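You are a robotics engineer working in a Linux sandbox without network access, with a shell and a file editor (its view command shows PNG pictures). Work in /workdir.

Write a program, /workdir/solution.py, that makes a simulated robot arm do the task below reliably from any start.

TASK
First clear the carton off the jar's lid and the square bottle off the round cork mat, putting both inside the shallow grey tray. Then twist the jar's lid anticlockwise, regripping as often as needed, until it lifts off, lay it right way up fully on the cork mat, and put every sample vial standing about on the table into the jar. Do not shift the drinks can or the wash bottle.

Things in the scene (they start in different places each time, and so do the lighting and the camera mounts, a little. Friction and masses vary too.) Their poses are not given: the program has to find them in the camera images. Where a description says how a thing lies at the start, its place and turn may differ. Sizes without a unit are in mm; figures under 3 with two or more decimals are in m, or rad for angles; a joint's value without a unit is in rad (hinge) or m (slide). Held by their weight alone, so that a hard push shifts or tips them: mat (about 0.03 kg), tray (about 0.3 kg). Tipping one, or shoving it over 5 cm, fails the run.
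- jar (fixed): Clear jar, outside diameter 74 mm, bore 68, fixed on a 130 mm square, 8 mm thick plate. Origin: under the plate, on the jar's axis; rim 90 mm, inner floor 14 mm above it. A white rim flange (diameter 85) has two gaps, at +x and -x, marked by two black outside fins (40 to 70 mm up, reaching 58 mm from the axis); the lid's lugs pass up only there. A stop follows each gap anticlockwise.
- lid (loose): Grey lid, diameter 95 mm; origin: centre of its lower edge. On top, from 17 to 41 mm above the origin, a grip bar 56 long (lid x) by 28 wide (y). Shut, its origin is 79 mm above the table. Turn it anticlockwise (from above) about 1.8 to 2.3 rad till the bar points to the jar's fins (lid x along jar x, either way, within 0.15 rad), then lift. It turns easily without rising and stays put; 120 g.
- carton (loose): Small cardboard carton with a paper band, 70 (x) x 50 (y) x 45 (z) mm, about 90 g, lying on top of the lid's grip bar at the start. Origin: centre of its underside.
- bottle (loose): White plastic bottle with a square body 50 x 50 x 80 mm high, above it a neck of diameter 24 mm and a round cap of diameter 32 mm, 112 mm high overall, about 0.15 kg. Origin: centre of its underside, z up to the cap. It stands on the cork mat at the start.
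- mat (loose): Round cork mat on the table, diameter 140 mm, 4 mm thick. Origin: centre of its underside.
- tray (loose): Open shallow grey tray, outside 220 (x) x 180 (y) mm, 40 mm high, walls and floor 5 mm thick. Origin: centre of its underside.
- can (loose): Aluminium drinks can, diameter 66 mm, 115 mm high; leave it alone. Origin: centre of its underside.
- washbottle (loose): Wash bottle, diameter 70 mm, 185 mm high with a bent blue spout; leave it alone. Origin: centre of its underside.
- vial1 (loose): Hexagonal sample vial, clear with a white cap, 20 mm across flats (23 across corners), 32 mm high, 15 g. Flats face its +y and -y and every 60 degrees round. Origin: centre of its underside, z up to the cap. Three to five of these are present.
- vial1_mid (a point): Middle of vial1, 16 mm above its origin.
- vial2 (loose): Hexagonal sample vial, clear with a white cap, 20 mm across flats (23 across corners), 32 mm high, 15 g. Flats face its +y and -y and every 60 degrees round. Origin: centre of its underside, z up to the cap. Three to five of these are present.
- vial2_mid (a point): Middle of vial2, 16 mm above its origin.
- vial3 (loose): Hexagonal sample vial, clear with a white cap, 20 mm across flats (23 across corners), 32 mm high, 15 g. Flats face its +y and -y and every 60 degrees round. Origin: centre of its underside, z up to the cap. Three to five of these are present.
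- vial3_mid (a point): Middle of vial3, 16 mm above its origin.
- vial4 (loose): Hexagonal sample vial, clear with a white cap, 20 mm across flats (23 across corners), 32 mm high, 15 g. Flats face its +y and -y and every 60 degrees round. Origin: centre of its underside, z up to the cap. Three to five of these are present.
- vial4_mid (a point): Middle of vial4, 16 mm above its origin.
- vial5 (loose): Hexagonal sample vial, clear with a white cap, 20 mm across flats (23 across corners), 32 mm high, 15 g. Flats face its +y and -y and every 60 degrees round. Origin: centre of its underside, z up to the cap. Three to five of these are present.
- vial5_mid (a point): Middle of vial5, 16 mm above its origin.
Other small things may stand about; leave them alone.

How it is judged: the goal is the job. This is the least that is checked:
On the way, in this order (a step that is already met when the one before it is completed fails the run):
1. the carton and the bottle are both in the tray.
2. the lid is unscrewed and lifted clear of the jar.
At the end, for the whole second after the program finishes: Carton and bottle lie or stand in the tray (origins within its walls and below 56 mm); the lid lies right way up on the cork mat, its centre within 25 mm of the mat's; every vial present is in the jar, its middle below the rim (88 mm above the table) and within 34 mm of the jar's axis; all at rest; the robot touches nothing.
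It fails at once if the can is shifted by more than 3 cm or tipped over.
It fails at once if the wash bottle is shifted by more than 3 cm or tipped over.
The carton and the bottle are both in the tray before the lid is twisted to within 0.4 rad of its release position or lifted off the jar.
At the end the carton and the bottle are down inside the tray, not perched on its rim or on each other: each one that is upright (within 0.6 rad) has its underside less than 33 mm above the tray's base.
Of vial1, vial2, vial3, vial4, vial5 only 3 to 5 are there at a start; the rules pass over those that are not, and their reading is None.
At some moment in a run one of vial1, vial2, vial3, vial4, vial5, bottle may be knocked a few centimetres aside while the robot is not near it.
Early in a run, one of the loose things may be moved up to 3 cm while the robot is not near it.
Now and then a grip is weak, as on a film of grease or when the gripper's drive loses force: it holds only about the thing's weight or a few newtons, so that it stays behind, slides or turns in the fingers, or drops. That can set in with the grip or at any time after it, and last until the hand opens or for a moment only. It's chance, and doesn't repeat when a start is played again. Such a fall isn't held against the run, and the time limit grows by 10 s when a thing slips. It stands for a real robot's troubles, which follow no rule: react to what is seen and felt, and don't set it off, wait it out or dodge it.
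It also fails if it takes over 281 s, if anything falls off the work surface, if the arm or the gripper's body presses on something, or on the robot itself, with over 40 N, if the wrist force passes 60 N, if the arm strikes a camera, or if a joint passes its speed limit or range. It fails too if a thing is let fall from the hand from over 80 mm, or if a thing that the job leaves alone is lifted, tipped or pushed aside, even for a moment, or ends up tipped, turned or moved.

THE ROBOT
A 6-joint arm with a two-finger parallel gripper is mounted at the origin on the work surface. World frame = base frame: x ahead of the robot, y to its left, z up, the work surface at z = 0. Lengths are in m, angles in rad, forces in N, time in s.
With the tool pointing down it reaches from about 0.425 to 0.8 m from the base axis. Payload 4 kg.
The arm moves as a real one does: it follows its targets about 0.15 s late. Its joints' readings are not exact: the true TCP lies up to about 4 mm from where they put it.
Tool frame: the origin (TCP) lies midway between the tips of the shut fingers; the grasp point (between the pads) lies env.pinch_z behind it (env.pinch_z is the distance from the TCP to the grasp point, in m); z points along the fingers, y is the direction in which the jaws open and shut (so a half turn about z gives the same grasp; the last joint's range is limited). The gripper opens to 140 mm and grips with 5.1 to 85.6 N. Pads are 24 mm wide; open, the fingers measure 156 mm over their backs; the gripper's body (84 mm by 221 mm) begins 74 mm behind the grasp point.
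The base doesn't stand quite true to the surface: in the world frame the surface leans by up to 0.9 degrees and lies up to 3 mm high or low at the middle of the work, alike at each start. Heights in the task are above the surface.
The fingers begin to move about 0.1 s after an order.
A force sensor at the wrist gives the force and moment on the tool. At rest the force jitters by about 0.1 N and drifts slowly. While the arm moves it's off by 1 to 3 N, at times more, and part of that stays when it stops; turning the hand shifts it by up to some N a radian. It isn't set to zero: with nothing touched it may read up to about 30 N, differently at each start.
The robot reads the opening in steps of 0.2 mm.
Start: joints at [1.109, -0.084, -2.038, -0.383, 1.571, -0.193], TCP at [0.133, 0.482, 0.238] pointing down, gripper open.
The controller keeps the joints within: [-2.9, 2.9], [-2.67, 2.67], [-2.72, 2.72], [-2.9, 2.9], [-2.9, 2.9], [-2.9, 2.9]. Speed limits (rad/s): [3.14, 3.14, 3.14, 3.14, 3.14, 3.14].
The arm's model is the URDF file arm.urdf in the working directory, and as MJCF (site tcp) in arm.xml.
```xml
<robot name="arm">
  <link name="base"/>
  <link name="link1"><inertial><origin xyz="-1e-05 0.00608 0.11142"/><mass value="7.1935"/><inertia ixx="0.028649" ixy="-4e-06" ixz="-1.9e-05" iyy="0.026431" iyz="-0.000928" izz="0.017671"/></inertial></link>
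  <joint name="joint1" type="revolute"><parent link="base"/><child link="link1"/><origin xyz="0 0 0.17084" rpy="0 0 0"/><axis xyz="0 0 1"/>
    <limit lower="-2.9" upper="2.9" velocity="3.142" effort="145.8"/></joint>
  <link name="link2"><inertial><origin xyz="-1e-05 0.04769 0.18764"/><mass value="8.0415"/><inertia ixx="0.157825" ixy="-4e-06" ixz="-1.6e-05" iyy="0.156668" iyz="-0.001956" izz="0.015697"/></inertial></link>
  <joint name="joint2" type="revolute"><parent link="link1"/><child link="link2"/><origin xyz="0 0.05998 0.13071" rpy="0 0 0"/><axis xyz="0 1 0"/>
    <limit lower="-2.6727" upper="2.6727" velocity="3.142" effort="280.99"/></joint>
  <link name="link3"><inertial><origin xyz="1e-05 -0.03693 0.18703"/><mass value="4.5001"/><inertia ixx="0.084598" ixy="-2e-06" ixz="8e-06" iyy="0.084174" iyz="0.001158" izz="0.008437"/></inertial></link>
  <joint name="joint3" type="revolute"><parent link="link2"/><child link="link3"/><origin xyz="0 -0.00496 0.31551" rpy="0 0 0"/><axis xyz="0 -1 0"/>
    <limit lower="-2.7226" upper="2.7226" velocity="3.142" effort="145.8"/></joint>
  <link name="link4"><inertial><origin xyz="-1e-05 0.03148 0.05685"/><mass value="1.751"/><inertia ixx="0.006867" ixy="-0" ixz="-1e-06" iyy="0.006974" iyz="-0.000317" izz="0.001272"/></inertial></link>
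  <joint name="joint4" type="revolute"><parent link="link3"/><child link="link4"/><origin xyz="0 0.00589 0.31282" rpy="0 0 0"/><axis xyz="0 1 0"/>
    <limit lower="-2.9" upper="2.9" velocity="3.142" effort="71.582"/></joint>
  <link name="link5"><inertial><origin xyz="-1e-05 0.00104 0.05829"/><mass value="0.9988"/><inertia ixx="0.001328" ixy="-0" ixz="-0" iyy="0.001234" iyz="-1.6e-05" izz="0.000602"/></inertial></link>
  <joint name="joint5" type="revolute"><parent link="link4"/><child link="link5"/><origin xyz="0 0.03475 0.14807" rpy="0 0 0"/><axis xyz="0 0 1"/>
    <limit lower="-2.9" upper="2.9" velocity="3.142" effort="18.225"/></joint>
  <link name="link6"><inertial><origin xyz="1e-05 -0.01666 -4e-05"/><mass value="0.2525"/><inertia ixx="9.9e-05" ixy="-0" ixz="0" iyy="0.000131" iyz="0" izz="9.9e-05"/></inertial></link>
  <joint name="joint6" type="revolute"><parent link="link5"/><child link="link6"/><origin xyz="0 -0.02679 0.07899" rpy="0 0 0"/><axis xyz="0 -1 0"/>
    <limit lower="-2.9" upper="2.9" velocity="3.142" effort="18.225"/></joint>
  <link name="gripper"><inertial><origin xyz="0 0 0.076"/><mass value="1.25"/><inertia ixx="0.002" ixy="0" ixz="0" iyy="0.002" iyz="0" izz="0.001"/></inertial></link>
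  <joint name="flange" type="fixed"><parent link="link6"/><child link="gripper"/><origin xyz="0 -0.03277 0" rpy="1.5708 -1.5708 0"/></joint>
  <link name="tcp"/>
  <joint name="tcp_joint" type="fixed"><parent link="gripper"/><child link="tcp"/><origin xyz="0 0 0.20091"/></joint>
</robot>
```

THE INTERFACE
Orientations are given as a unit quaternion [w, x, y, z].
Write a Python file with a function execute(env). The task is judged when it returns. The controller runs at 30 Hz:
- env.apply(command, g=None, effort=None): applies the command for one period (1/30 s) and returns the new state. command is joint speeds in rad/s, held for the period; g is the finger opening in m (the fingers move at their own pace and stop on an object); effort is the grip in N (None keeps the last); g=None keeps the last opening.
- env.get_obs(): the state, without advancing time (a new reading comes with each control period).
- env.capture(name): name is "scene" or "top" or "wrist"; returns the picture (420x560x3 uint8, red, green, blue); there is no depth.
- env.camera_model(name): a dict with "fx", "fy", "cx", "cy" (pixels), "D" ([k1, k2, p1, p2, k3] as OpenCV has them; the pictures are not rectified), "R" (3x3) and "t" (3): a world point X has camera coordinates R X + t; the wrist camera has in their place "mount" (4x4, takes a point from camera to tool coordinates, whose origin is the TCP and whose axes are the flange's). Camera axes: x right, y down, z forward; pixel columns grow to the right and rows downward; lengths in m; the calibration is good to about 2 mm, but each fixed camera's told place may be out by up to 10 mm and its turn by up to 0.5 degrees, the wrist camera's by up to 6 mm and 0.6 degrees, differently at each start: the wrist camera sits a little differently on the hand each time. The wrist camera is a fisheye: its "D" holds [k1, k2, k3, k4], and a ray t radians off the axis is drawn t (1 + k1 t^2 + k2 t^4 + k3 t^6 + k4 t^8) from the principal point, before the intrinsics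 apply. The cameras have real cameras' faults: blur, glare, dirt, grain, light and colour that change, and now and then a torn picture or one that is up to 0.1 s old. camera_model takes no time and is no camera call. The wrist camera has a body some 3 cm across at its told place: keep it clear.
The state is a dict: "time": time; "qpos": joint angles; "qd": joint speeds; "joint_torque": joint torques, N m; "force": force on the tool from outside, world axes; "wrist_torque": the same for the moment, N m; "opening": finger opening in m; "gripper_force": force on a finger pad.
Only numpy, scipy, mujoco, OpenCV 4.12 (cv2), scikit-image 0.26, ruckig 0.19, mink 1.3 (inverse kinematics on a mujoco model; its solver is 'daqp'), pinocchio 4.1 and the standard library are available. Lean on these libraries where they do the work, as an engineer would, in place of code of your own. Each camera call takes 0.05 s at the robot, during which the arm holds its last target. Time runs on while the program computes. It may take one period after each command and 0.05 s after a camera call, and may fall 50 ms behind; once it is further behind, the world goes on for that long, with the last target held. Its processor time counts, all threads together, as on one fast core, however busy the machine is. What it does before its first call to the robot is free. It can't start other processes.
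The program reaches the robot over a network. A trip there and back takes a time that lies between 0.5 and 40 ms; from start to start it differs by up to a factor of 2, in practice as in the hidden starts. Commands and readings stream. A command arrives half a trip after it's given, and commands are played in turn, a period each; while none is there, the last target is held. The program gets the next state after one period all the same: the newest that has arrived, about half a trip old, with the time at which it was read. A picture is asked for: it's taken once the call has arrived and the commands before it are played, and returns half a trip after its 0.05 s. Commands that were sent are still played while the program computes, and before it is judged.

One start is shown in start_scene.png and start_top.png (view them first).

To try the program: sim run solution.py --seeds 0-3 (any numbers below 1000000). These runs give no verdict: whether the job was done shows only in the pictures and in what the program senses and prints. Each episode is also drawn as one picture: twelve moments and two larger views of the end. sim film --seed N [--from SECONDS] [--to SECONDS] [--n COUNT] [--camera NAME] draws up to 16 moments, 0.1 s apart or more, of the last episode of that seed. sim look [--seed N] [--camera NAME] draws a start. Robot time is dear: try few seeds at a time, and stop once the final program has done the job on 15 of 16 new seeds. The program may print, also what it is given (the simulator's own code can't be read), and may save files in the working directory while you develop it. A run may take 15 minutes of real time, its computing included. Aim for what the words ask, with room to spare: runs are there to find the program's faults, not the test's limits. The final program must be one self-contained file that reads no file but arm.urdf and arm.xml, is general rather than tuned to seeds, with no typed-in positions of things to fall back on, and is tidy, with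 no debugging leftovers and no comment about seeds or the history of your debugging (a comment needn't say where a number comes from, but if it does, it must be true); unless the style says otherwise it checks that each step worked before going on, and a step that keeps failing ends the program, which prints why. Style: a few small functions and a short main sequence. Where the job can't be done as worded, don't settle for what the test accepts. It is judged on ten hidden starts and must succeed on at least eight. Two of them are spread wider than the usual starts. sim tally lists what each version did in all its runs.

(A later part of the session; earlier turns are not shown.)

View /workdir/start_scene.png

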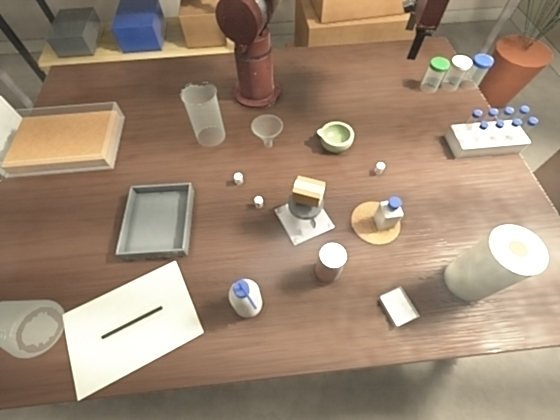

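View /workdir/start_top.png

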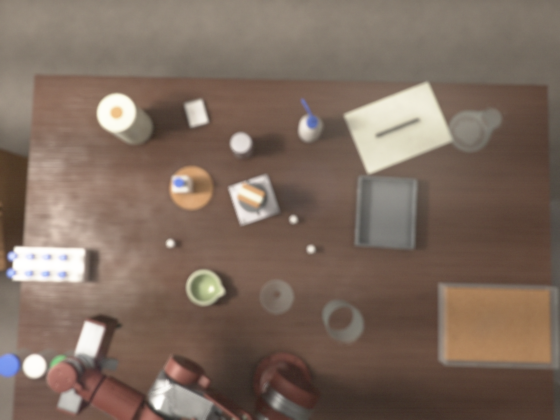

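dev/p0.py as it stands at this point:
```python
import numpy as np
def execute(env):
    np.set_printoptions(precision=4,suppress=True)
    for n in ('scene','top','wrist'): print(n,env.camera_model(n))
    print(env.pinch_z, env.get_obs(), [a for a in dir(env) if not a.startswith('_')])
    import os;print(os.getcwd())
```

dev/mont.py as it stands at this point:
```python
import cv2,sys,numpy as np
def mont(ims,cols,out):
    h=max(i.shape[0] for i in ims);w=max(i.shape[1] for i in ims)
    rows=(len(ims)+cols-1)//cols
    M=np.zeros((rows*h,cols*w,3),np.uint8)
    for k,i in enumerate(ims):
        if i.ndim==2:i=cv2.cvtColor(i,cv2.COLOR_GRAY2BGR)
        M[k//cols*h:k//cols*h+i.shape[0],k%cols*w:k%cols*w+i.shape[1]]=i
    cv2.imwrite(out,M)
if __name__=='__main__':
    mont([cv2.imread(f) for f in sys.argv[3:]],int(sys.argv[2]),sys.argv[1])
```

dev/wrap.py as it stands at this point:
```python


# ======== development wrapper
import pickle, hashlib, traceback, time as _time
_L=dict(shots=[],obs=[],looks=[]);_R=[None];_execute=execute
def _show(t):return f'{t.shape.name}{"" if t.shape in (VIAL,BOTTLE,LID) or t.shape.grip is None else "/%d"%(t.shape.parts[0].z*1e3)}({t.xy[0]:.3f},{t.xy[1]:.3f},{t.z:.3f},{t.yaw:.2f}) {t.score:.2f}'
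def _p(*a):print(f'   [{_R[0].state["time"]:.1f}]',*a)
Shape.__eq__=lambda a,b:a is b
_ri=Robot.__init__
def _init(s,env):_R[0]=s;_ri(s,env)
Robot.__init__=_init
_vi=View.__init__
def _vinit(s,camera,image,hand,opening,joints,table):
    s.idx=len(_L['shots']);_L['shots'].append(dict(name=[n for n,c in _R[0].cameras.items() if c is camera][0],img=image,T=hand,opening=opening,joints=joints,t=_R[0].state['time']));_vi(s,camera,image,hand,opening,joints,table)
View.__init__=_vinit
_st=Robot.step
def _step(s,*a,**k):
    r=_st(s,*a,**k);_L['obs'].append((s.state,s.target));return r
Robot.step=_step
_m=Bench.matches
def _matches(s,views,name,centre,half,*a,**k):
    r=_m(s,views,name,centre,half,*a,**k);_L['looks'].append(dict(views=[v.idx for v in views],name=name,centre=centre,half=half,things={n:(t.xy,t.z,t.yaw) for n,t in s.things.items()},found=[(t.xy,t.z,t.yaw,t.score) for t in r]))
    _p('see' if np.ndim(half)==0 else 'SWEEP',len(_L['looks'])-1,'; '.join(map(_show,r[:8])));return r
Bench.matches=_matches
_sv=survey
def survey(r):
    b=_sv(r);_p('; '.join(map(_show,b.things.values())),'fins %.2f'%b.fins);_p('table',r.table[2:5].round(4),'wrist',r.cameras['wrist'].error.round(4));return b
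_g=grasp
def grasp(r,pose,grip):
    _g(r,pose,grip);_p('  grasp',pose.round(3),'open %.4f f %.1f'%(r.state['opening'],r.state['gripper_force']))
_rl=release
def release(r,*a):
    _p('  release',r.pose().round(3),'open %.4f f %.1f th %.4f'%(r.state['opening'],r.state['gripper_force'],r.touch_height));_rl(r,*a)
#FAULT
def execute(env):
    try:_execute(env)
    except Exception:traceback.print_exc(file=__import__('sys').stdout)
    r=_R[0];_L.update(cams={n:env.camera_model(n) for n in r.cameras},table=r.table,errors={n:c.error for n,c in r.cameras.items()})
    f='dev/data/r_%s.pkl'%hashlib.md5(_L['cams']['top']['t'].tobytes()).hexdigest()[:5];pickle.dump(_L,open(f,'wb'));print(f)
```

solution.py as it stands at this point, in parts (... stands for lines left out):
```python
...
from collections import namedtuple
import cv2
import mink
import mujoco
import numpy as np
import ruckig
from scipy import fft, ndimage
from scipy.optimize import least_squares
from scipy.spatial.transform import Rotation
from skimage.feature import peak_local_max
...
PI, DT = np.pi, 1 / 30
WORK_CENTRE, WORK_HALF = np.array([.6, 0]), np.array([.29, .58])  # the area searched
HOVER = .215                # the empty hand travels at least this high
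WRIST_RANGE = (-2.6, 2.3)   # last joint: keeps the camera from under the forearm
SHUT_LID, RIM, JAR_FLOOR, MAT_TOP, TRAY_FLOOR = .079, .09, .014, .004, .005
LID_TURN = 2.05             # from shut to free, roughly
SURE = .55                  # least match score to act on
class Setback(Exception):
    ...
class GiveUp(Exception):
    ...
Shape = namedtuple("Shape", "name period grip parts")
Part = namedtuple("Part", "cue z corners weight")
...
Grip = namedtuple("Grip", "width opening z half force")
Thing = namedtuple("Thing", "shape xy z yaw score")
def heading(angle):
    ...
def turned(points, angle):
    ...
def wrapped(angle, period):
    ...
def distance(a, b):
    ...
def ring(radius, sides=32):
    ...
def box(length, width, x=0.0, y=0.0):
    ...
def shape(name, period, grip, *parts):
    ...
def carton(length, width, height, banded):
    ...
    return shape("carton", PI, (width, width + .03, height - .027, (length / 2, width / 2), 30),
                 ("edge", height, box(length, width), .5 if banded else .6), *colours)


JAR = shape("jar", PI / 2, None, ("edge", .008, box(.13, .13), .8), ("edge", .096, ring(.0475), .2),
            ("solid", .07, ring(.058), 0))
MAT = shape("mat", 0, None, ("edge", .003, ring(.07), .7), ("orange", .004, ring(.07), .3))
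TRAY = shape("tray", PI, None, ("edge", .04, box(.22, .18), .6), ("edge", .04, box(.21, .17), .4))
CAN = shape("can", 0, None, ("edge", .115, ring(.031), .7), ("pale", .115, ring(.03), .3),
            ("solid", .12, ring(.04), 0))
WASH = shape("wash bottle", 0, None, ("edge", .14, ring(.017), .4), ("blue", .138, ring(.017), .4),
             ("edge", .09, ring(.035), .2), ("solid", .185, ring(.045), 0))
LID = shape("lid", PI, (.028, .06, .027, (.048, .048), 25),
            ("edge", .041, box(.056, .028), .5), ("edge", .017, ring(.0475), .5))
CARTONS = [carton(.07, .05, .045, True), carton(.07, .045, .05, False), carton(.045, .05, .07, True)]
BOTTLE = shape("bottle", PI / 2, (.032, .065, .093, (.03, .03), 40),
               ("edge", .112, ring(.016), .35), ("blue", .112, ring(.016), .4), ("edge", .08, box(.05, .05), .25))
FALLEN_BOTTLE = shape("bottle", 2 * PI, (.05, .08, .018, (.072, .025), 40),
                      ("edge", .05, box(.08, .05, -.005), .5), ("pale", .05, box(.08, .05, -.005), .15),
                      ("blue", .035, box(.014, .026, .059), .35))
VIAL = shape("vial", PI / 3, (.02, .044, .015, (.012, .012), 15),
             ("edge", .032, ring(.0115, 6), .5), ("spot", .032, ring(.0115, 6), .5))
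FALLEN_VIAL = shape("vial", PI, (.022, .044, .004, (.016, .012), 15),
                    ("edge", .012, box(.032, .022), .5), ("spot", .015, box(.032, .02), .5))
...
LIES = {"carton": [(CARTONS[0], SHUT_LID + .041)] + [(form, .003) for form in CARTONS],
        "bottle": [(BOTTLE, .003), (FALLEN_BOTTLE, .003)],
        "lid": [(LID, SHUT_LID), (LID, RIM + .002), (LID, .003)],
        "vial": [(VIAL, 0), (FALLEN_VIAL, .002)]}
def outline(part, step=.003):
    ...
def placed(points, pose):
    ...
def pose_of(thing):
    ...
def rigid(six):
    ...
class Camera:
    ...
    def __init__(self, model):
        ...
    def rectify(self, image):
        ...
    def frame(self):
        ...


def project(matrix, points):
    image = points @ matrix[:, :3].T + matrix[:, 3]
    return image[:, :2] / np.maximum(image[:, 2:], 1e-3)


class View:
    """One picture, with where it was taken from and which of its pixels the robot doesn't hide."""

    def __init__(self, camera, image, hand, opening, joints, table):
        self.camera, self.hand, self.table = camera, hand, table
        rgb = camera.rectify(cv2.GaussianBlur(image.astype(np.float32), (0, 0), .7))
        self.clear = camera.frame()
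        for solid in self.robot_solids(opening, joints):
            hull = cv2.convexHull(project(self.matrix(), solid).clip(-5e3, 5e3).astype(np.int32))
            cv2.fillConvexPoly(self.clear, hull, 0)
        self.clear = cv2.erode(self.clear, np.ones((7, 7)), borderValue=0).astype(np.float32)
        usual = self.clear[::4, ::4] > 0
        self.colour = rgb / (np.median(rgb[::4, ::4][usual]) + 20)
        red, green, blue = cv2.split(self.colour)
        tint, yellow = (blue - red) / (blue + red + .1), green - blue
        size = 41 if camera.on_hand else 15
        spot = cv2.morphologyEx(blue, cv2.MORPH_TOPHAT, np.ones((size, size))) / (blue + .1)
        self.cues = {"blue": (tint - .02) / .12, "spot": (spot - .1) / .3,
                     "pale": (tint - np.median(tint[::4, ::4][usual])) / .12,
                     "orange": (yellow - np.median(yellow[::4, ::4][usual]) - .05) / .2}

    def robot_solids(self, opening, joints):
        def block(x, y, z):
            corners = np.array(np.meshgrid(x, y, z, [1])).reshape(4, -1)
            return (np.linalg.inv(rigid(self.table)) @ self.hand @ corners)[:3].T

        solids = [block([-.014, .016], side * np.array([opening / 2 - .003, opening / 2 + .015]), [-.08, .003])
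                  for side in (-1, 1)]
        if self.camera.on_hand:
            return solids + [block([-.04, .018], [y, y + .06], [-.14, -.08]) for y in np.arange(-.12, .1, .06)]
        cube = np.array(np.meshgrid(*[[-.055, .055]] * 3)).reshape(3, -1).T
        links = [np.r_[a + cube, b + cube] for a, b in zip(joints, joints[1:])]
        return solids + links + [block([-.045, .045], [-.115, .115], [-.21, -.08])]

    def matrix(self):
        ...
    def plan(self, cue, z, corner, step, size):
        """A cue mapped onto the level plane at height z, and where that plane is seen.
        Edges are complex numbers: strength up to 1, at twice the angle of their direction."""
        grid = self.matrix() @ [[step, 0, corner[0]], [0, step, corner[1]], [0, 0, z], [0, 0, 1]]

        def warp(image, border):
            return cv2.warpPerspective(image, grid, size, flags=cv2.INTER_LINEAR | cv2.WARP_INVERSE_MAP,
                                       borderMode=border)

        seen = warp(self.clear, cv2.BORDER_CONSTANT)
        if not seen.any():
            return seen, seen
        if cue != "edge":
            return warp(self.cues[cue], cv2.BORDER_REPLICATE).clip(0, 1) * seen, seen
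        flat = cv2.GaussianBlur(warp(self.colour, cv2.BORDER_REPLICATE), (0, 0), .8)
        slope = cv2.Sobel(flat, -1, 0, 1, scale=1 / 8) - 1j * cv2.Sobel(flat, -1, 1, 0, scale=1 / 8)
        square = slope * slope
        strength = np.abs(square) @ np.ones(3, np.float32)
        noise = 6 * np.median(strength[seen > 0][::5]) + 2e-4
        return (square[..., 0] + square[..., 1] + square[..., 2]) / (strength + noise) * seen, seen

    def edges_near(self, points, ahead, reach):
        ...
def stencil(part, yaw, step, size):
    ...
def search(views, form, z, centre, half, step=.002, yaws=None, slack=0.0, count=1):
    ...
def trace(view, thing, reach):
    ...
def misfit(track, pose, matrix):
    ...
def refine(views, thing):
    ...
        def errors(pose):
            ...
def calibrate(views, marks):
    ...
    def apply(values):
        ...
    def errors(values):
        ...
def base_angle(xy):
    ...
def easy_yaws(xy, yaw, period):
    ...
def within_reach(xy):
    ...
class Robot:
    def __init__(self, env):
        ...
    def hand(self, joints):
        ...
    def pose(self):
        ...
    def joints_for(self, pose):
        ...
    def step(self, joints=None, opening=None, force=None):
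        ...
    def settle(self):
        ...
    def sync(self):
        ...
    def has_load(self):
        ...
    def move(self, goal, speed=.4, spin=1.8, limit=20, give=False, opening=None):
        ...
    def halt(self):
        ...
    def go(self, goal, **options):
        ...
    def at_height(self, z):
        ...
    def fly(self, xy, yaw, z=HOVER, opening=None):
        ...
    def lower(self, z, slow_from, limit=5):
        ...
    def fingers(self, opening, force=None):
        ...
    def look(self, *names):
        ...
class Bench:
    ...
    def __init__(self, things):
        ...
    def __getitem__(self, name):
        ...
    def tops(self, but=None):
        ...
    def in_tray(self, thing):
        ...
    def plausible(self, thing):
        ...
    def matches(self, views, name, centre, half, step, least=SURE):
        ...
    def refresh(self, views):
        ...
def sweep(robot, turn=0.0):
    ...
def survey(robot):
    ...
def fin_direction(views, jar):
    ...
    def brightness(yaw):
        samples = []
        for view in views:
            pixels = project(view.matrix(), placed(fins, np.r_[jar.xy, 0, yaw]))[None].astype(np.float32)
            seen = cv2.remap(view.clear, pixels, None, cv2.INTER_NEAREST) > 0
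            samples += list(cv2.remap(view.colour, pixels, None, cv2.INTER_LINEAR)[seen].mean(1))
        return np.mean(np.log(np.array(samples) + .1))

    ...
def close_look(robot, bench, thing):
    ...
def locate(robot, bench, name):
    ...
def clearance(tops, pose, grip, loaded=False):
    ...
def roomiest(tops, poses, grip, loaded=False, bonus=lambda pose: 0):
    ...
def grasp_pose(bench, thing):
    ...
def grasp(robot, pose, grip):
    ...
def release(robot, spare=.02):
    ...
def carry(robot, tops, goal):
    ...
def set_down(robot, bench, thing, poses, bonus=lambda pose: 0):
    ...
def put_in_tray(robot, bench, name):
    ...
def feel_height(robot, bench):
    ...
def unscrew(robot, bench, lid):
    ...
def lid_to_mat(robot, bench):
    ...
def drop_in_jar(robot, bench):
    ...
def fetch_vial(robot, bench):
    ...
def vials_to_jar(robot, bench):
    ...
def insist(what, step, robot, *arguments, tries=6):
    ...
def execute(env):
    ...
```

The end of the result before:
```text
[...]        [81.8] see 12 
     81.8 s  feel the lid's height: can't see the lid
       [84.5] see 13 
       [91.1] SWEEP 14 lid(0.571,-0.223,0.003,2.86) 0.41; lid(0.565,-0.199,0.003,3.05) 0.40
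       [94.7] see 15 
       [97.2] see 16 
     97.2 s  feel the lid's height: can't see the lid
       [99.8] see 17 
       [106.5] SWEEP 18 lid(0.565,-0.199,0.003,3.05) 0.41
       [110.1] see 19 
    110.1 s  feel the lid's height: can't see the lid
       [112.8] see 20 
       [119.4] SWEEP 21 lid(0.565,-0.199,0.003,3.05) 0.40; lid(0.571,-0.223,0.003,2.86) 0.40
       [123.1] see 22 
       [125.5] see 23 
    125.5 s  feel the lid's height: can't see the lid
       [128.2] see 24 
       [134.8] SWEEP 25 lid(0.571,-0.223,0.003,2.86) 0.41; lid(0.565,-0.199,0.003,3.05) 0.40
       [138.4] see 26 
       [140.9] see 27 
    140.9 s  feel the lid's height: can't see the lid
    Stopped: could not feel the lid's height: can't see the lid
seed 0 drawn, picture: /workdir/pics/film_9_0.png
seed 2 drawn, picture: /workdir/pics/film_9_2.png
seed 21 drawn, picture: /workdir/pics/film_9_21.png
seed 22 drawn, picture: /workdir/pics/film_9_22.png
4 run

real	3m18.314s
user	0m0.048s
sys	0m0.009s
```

```bash
cd /workdir; ls -la dev/data; cat > dev/p0.py <<'E'
import pickle,hashlib
def execute(env):
    c={n:env.camera_model(n) for n in('wrist','scene','top')};f='dev/data/c_%s.pkl'%hashlib.md5(c['top']['t'].tobytes()).hexdigest()[:5];pickle.dump(c,open(f,'wb'));print(f)
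E
sim run dev/p0.py --seeds 0,22 | grep pkl
python - <<'E'
import pickle,glob,sys;sys.path.insert(0,'dev');from mont import *
for k,c in enumerate(sorted(glob.glob('dev/data/c_*'))):
    f=c.replace('c_','r_');u=pickle._Unpickler(open(f,'rb'))
    try:u.load()
    except Exception as e:pass
    shots=[v for v in u.memo.values() if isinstance(v,dict) and 'img' in v and 't' in v][:45]
    pickle.dump(dict(shots=shots,cams=pickle.load(open(c,'rb')),looks=[],obs=[]),open(f,'wb'));print(f,len(shots))
    w=[s['img'][...,::-1] for s in shots[:34] if s['name']=='wrist'][:16]+[shots[i]['img'][...,::-1] for i in(0,1,19,31)]
    mont(w,4,f'dev/{"ab"[k]}.png')
E
```

View /workdir/dev/a.png

View /workdir/dev/b.png

```text
total 312832
drwxr-xr-x 2 agent agent     4096 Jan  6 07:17 .
drwxr-xr-x 3 agent agent     4096 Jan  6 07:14 ..
-rw-r--r-- 1 agent agent 67108864 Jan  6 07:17 r_64200.pkl
-rw-r--r-- 1 agent agent 47752280 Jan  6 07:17 r_65790.pkl
-rw-r--r-- 1 agent agent 41325399 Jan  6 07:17 r_aaa87.pkl
-rw-r--r-- 1 agent agent 47715671 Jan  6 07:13 r_cf029.pkl
-rw-r--r-- 1 agent agent 67108864 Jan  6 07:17 r_e0636.pkl
-rw-r--r-- 1 agent agent 16435531 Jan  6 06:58 s_65790.pkl
-rw-r--r-- 1 agent agent 16435531 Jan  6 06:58 s_cf029.pkl
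-rw-r--r-- 1 agent agent 16435531 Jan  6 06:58 s_e0636.pkl
    dev/data/c_e0636.pkl
    dev/data/c_64200.pkl
dev/data/r_64200.pkl 45
dev/data/r_e0636.pkl 45
```

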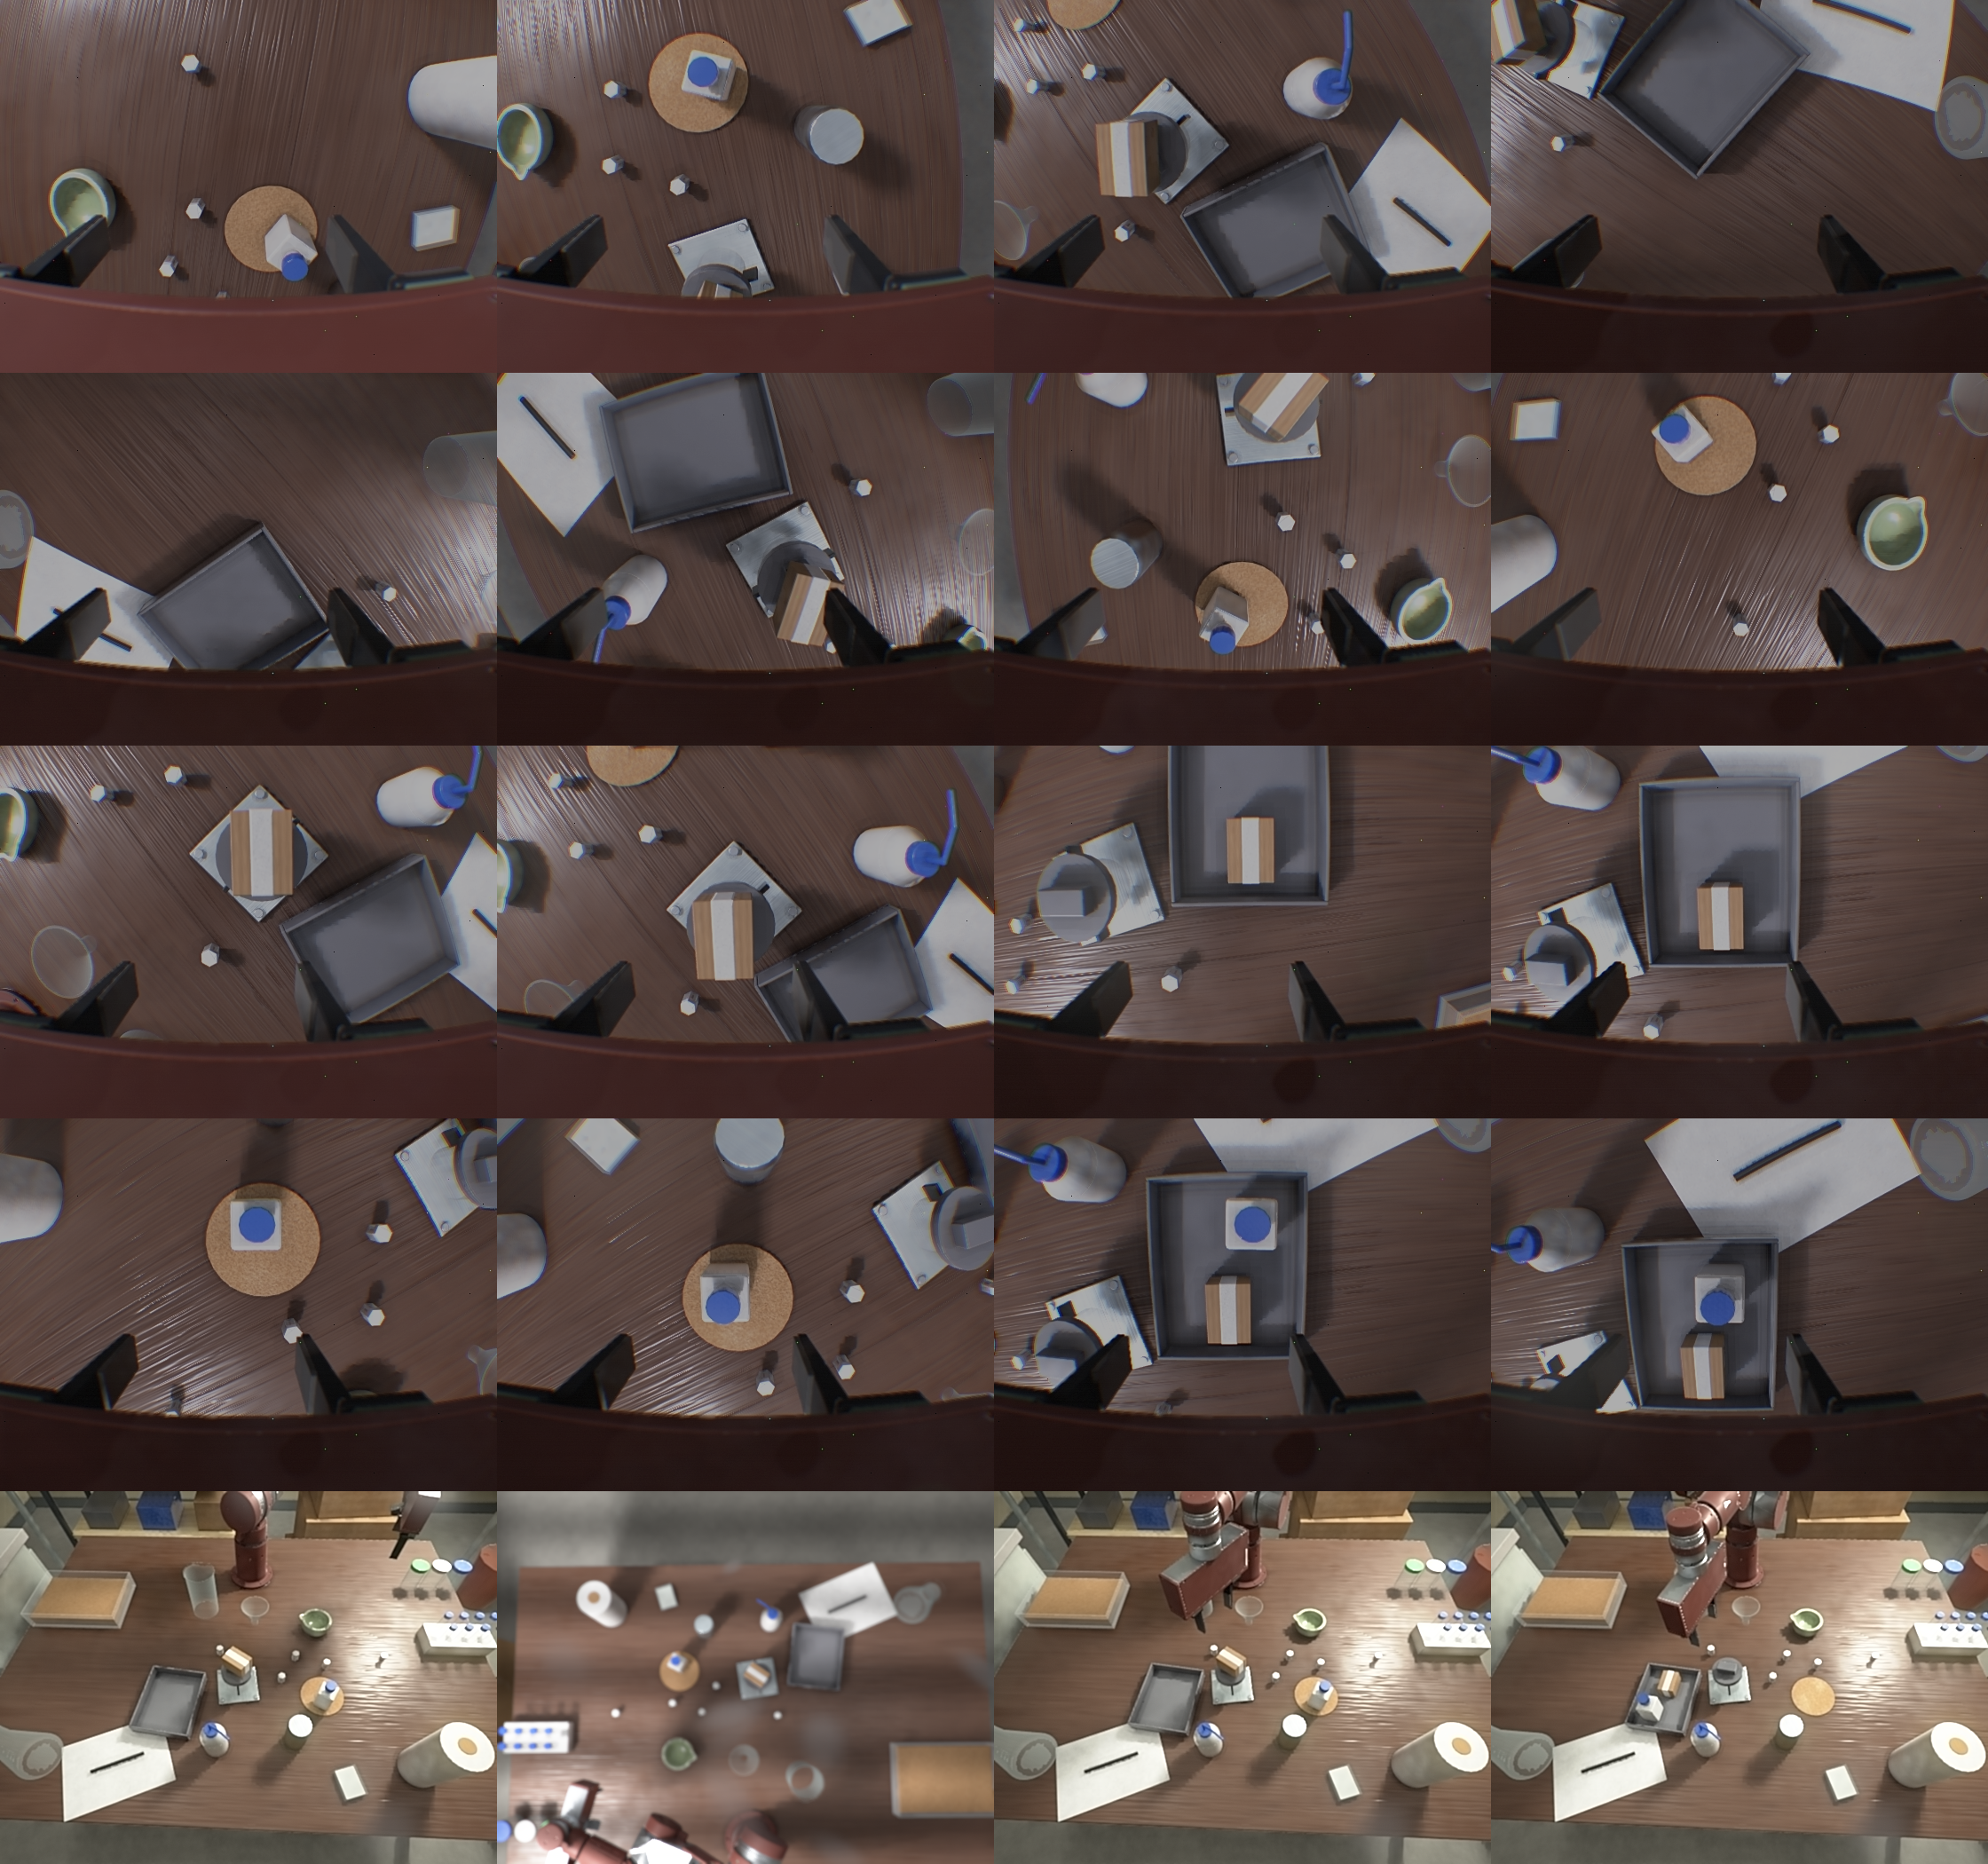

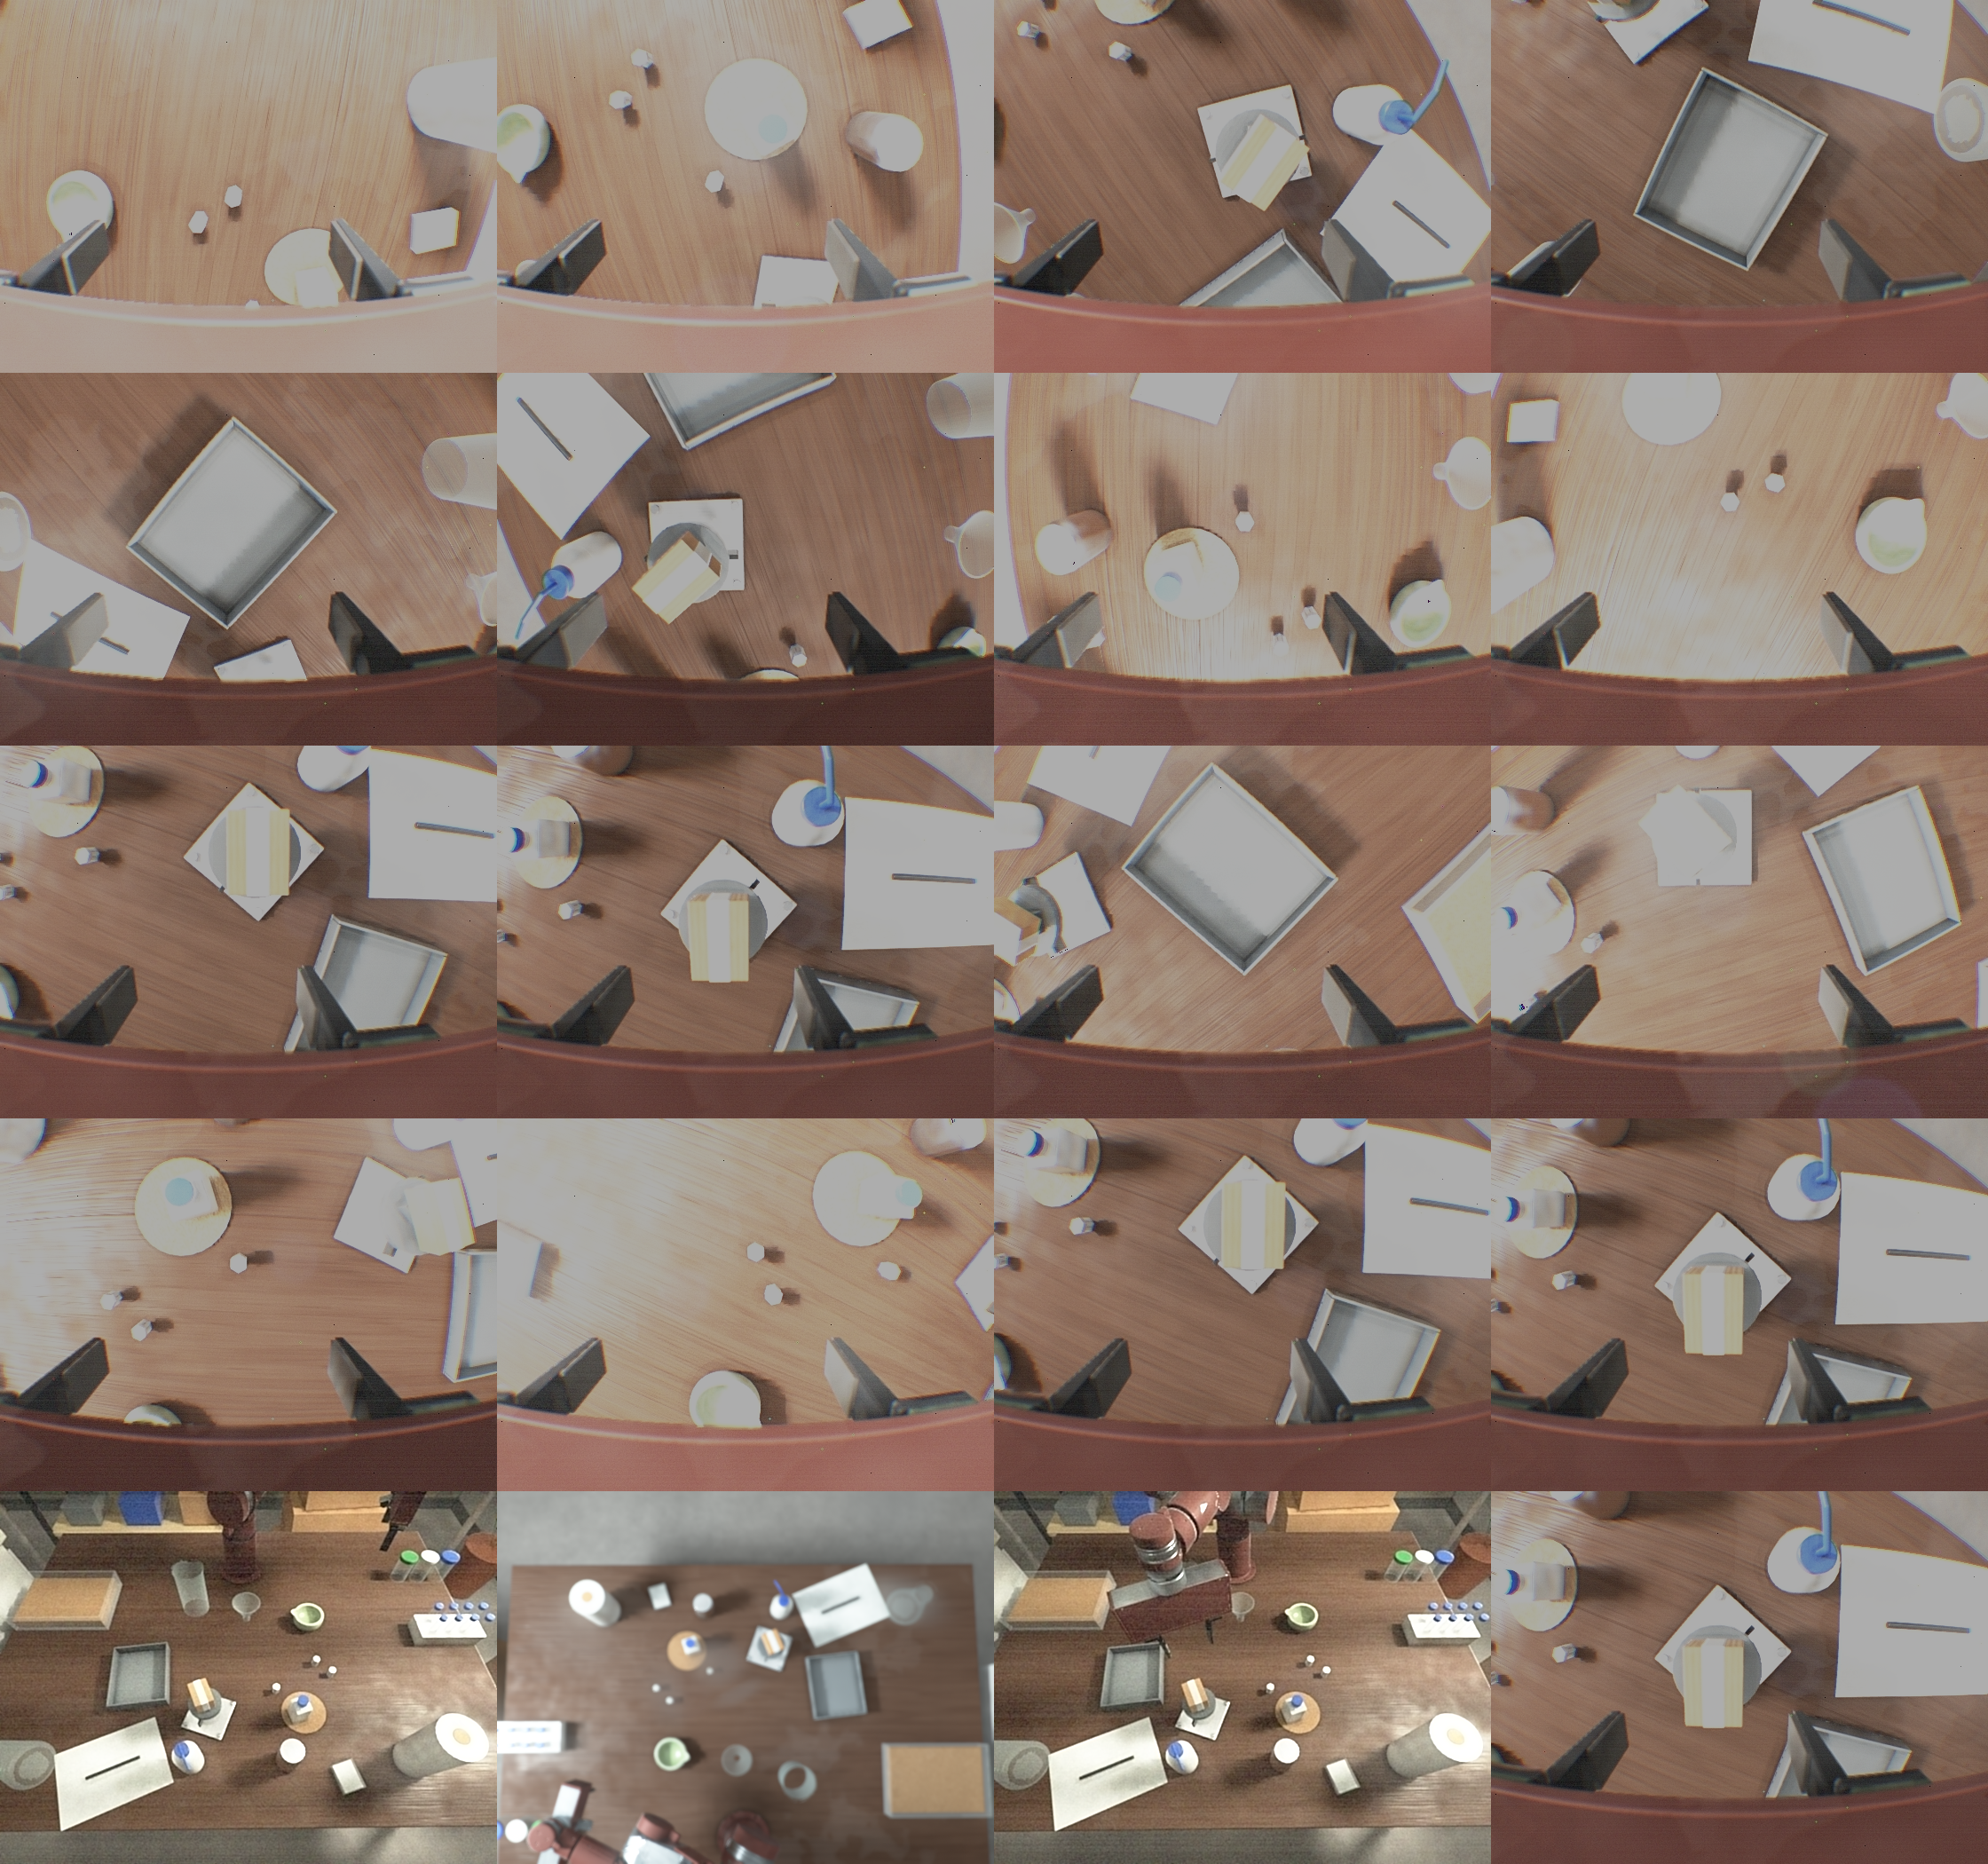

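```bash
cd /workdir; rm dev/data/s_* dev/data/c_*; python - <<'E'
s=open('dev/wrap.py').read()
s=s.replace("img=image,","img=image,").replace(";pickle.dump(_L,open(f,'wb'));print(f)",""";sh=_L.pop('shots');_L['n']=len(sh)
    for i in range(0,len(sh),60):pickle.dump(sh[i:i+60],open(f+'.%d'%i,'wb'))
    pickle.dump(_L,open(f,'wb'));print(f)""")
open('dev/wrap.py','w').write(s)
E
cat > dev/lib.py <<'E'
import sys,pickle,glob,time;sys.path[:0]=['/workdir','/workdir/dev']
from solution import *;import solution as S;from mont import mont
np.set_printoptions(precision=4,suppress=True,linewidth=170)
def load(f):
    d=pickle.load(open(f,'rb'))
    if 'shots' not in d:d['shots']=sum([pickle.load(open(f+'.%d'%i,'rb')) for i in range(0,d['n'],60)],[])
    cams={n:Camera(c) for n,c in d['cams'].items()};table=np.zeros(6)
    V=[View(cams[s['name']],s['img'],s['T'],s['opening'],s['joints'],table) for s in d['shots']]
    return d,cams,table,V
def restore(d,cams,table):
    table[:]=d['table']
    for n in cams:cams[n].error=d['errors'][n]
def show(t):return f'{t.shape.name}/{t.shape.parts[0].z*1e3:.0f}({t.xy[0]:.3f},{t.xy[1]:.3f},{t.z:.3f},{t.yaw:.2f}) {t.score:.2f}'
def draw(v,things):
    im=np.clip(v.colour[...,::-1]*110*(.7+.3*(v.clear[...,None]>0)),0,255).astype(np.uint8).copy()
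    for t in things:
        for p in t.shape.parts:
            if p.cue=='edge':
                uv=project(v.matrix(),placed(np.c_[p.corners,np.full(len(p.corners),p.z)],pose_of(t)))
                cv2.polylines(im,[(uv.clip(-3e3,3e3)*16).astype(np.int32)],True,(0,255,0),1,cv2.LINE_AA,4)
    return im
E
cat > dev/e1.py <<'E'
from lib import *
from multiprocessing import Pool
def one(f):
    d,cams,table,V=load(f);W=V[:18];o=[f]
    marks=[search(V[:2],sh,0,WORK_CENTRE,WORK_HALF,.004,slack=.012,count=2) for sh in(JAR,MAT,TRAY)]
    o.append(' '.join('%.2f/%.2f'%(a.score,b.score) for a,b in marks));t0=time.time()
    marks=calibrate(W,[m[0] for m in marks]);o.append(f'{table[2:5]} {cams["wrist"].error} {time.time()-t0:.1f}s');jar=marks[0]
    o.append('\n vial '+' '.join('%.2f'%t.score for t in search(W,VIAL,0,WORK_CENTRE,WORK_HALF,.0025,count=8)))
    vs=[t.xy for t in search(W,VIAL,0,WORK_CENTRE,WORK_HALF,.0025,count=5) if t.score>.55 and np.hypot(*t.xy)>.4]
    r=search(W,FALLEN_VIAL,.002,WORK_CENTRE,WORK_HALF,.0025,count=9)
    o.append('| fallen '+' '.join('%.2f%s'%(t.score,'*' if min(distance(v,t.xy) for v in vs)<.025 else '(%.2f,%.2f)'%tuple(t.xy)) for t in r))
    o.append('\n')
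    for k,name in((18,'carton'),(21,'carton'),(24,'bottle'),(27,'bottle'),(30,'lid')):
        if 'e0636' in f and k>18:break
        v=V[k:k+3];c=v[2].hand[:2,3];r=[]
        for sh,z in LIES[name]:r+=search(v,sh,z,c,.06,.002,count=1)
        b=max(r,key=lambda t:t.score)
        others=[n for n in('carton','bottle','lid') if n!=name]
        o.append(f' {name} '+' '.join('%.2f'%t.score for t in r)+' ['+' '.join('%s %.2f'%(n[0],max(search(v,sh,z,c,.06,.002)[0].score for sh,z in LIES[n])) for n in others)+']')
    return ' '.join(o)
if __name__=='__main__':
    with Pool(4) as p:print(*p.map(one,sys.argv[1:] or sorted(glob.glob('dev/data/r_*.pkl'))),sep='\n')
E
export OMP_NUM_THREADS=1 OPENBLAS_NUM_THREADS=1; time python dev/e1.py
```

```text
dev/data/r_64200.pkl 0.69/0.41 0.76/0.35 0.58/0.52 [-0.0033 -0.0087 -0.0109] [-0.0005  0.0003 -0.0034 -0.0017 -0.0037  0.0122] 2.5s 
 vial 0.90 0.88 0.87 0.84 0.64 0.60 0.60 0.52 | fallen 0.63* 0.59* 0.57* 0.54(0.51,-0.09) 0.54* 0.54(0.31,0.24) 0.53(0.49,0.01) 0.52(0.52,0.02) 0.49(0.59,0.27) 
  carton 0.66 0.29 0.21 0.24 [b 0.33 l 0.36]  carton 0.27 0.61 0.45 0.37 [b 0.43 l 0.27]  bottle 0.72 0.39 [c 0.43 l 0.22]  bottle 0.71 0.43 [c 0.34 l 0.21]  lid 0.57 0.49 0.26 [c 0.30 b 0.39]
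dev/data/r_65790.pkl 0.63/0.47 0.77/0.38 0.74/0.50 [-0.003  -0.0075 -0.0105] [ 0.0002 -0.0029 -0.004  -0.0004 -0.0064  0.0009] 2.3s 
 vial 0.88 0.88 0.85 0.53 0.48 0.46 0.44 0.42 | fallen 0.68* 0.66* 0.61* 0.57(0.68,-0.19) 0.57(0.81,-0.04) 0.51(0.67,-0.05) 0.43(0.31,-0.49) 0.41(0.85,-0.20) 0.40(0.64,-0.16) 
  carton 0.70 0.34 0.26 0.25 [b 0.34 l 0.33]  carton 0.19 0.62 0.39 0.31 [b 0.41 l 0.28]  bottle 0.69 0.40 [c 0.33 l 0.26]  bottle 0.82 0.42 [c 0.38 l 0.26]  lid 0.66 0.58 0.26 [c 0.24 b 0.34]
dev/data/r_aaa87.pkl 0.66/0.43 0.67/0.39 0.79/0.53 [-0.002  -0.0073 -0.0122] [ 0.0016  0.0032 -0.0012 -0.0007 -0.0097  0.0072] 2.6s 
 vial 0.88 0.87 0.87 0.63 0.55 0.52 0.52 0.50 | fallen 0.62* 0.60* 0.58* 0.55* 0.54(0.52,-0.14) 0.53(0.69,0.25) 0.53* 0.52(0.52,0.00) 0.52(0.46,-0.07) 
  carton 0.67 0.27 0.21 0.27 [b 0.22 l 0.35]  carton 0.21 0.63 0.43 0.34 [b 0.35 l 0.33]  bottle 0.79 0.35 [c 0.39 l 0.32]  bottle 0.84 0.43 [c 0.40 l 0.29]  lid 0.67 0.60 0.30 [c 0.25 b 0.28]
dev/data/r_cf029.pkl 0.75/0.46 0.77/0.39 0.75/0.49 [-0.002  -0.0079 -0.0113] [ 0.0035  0.0007 -0.0019  0.0055  0.0006  0.0111] 2.5s 
 vial 0.86 0.86 0.85 0.54 0.51 0.50 0.50 0.46 | fallen 0.69* 0.67* 0.67* 0.59(0.54,-0.09) 0.58(0.33,0.25) 0.57(0.59,0.04) 0.55(0.59,0.03) 0.51(0.60,0.30) 0.49(0.55,0.03) 
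  carton 0.73 0.34 0.32 0.29 [b 0.26 l 0.38]  carton 0.22 0.65 0.41 0.37 [b 0.43 l 0.31]  bottle 0.81 0.36 [c 0.41 l 0.27]  bottle 0.83 0.44 [c 0.37 l 0.24]  lid 0.67 0.47 0.28 [c 0.28 b 0.37]
dev/data/r_e0636.pkl 0.69/0.44 0.71/0.40 0.82/0.54 [-0.0032  0.0096 -0.014 ] [-0.0004 -0.0024 -0.0041 -0.0011 -0.0007  0.0125] 2.3s 
 vial 0.80 0.79 0.79 0.52 0.48 0.47 0.47 0.44 | fallen 0.56* 0.56* 0.55(0.69,-0.16) 0.53* 0.52(0.64,-0.03) 0.51(0.63,-0.05) 0.47(0.61,-0.12) 0.46(0.65,-0.04) 0.45(0.32,0.29) 
  carton 0.52 0.28 0.20 0.26 [b 0.27 l 0.30]

real	0m14.021s
user	0m38.969s
sys	0m3.300s
```

```bash
cd /workdir; export OMP_NUM_THREADS=1 OPENBLAS_NUM_THREADS=1; python - <<'E'
s=open('solution.py').read()
a=s.index('        usual = self.clear');b=s.index('    def robot_solids')
s=s[:a]+'''        usual = self.clear[::4, ::4] > 0
        rgb /= np.median(rgb[::4, ::4][usual]) + 20
        self.colour = cv2.transform(rgb, np.array([[.58, .58, .58], [1.4, -1.4, 0], [.8, .8, -1.6]]))
        red, green, blue = cv2.split(rgb)
        tint = (blue - red) / (blue + red + .1)
        yellow = np.minimum(1.5 * green - blue - .5 * red, 4 * (red - green) + .1)
        self.cues = {"blue": (tint - .02) / .1, "spot": spots(blue, 45 if camera.on_hand else 17),
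                     "pale": (tint - np.median(tint[::4, ::4][usual])) / .12,
                     "orange": (yellow - np.median(yellow[::4, ::4][usual]) - .03) / .12}

'''+s[b:]
s=s.replace('''class View:''','''def spots(image, size):
    """How much each pixel outshines its surroundings, leaving out whatever is `size` pixels long."""
    lines = [np.ones((1, size)), np.ones((size, 1)), np.eye(int(.7 * size) | 1), np.eye(int(.7 * size) | 1)[::-1]]
    ground = np.max([cv2.morphologyEx(image, cv2.MORPH_OPEN, line.astype(np.uint8)) for line in lines], axis=0)
    return ((image - ground) / (image + .1) - .06) / .2


class View:''')
s=s.replace("noise = 6 * np.median(strength[seen > 0][::5]) + 2e-4","noise = 5 * np.percentile(strength[seen > 0][::5], 35) + .3 * cv2.blur(strength, (5, 5)) + 1e-4")
s=s.replace("/ (strength + noise) * seen, seen","/ (strength + noise) * 1.2 * seen, seen")
s=s.replace("cv2.remap(view.colour, pixels, None, cv2.INTER_LINEAR)[seen].mean(1))","cv2.remap(view.colour, pixels, None, cv2.INTER_LINEAR)[seen][:, 0])")
s=s.replace('''("edge", .04, box(.22, .18), .6), ("edge", .04, box(.21, .17), .4))''','''("edge", .04, box(.22, .18), .5), ("edge", .04, box(.21, .17), .3),
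             ("pale", .04, box(.2, .16), .2))''')
open('solution.py','w').write(s)
s=open('dev/lib.py').read()
s=s.replace("np.clip(v.colour[...,::-1]*110","np.clip((v.colour@np.linalg.inv([[.58, .58, .58], [1.4, -1.4, 0], [.8, .8, -1.6]]).T)[...,::-1]*110");open('dev/lib.py','w').write(s)
E
python dev/e1.py
```

```text
dev/data/r_64200.pkl 0.73/0.47 0.81/0.35 0.73/0.58 [-0.004  -0.0083 -0.013 ] [ 0.0005  0.0004 -0.0041 -0.0017 -0.006   0.0114] 2.7s 
 vial 0.89 0.86 0.85 0.81 0.57 0.46 0.28 0.27 | fallen 0.60* 0.57* 0.57* 0.54* 0.37* 0.27(0.31,0.24) 0.26(0.74,-0.07) 0.23(0.61,-0.06) 0.23(0.53,-0.13) 
  carton 0.71 0.34 0.25 0.27 [b 0.36 l 0.38]  carton 0.29 0.72 0.54 0.43 [b 0.45 l 0.33]  bottle 0.79 0.42 [c 0.47 l 0.24]  bottle 0.80 0.47 [c 0.38 l 0.28]  lid 0.65 0.57 0.30 [c 0.34 b 0.43]
dev/data/r_65790.pkl 0.62/0.46 0.80/0.45 0.80/0.58 [-0.0028 -0.0069 -0.01  ] [ 0.0001 -0.003  -0.0039 -0.0005 -0.0063  0.0011] 2.7s 
 vial 0.87 0.84 0.83 0.29 0.27 0.20 0.19 0.19 | fallen 0.67* 0.66* 0.58* 0.30(0.81,-0.04) 0.29(0.68,-0.19) 0.24(0.51,0.36) 0.22(0.88,0.31) 0.22(0.88,0.29) 0.21(0.67,-0.05) 
  carton 0.79 0.40 0.33 0.32 [b 0.35 l 0.34]  carton 0.22 0.82 0.56 0.47 [b 0.42 l 0.33]  bottle 0.76 0.43 [c 0.39 l 0.29]  bottle 0.88 0.43 [c 0.43 l 0.28]  lid 0.74 0.65 0.29 [c 0.26 b 0.33]
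dev/data/r_aaa87.pkl 0.67/0.45 0.67/0.39 0.83/0.52 [-0.0024 -0.0066 -0.0129] [ 0.0021  0.0034 -0.0016 -0.0002 -0.0106  0.0067] 2.8s 
 vial 0.87 0.87 0.86 0.36 0.29 0.23 0.22 0.21 | fallen 0.62* 0.59* 0.56* 0.29(0.31,0.29) 0.28(0.63,0.32) 0.26(0.75,-0.12) 0.24(0.52,-0.14) 0.21(0.68,0.22) 0.21(0.83,-0.14) 
  carton 0.74 0.35 0.30 0.33 [b 0.21 l 0.35]  carton 0.25 0.75 0.54 0.45 [b 0.38 l 0.37]  bottle 0.83 0.34 [c 0.40 l 0.31]  bottle 0.91 0.44 [c 0.43 l 0.32]  lid 0.72 0.62 0.31 [c 0.26 b 0.29]
dev/data/r_cf029.pkl 0.74/0.50 0.81/0.39 0.81/0.54 [-0.0008 -0.0043 -0.0067] [ 0.0056  0.0008 -0.0007  0.0059 -0.0038  0.0107] 2.6s 
 vial 0.85 0.84 0.83 0.20 0.20 0.18 0.17 0.17 | fallen 0.68* 0.67* 0.67* 0.24(0.54,-0.09) 0.22(0.33,0.26) 0.22(0.51,0.15) 0.22(0.63,-0.04) 0.21(0.59,0.04) 0.19(0.42,-0.34) 
  carton 0.79 0.38 0.34 0.31 [b 0.29 l 0.42]  carton 0.27 0.76 0.49 0.44 [b 0.48 l 0.36]  bottle 0.86 0.36 [c 0.42 l 0.27]  bottle 0.90 0.48 [c 0.41 l 0.28]  lid 0.74 0.55 0.30 [c 0.29 b 0.41]
dev/data/r_e0636.pkl 0.69/0.45 0.77/0.37 0.88/0.66 [-0.0009 -0.0051 -0.0095] [-0.0012 -0.0019 -0.0016  0.0019  0.002   0.0111] 2.6s 
 vial 0.84 0.81 0.81 0.21 0.20 0.20 0.19 0.19 | fallen 0.60* 0.57* 0.56* 0.24(0.69,-0.16) 0.22(0.32,0.29) 0.20(0.66,0.19) 0.20(0.61,-0.23) 0.19(0.53,0.28) 0.18(0.64,-0.03) 
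  carton 0.74 0.39 0.25 0.37 [b 0.28 l 0.33]
```

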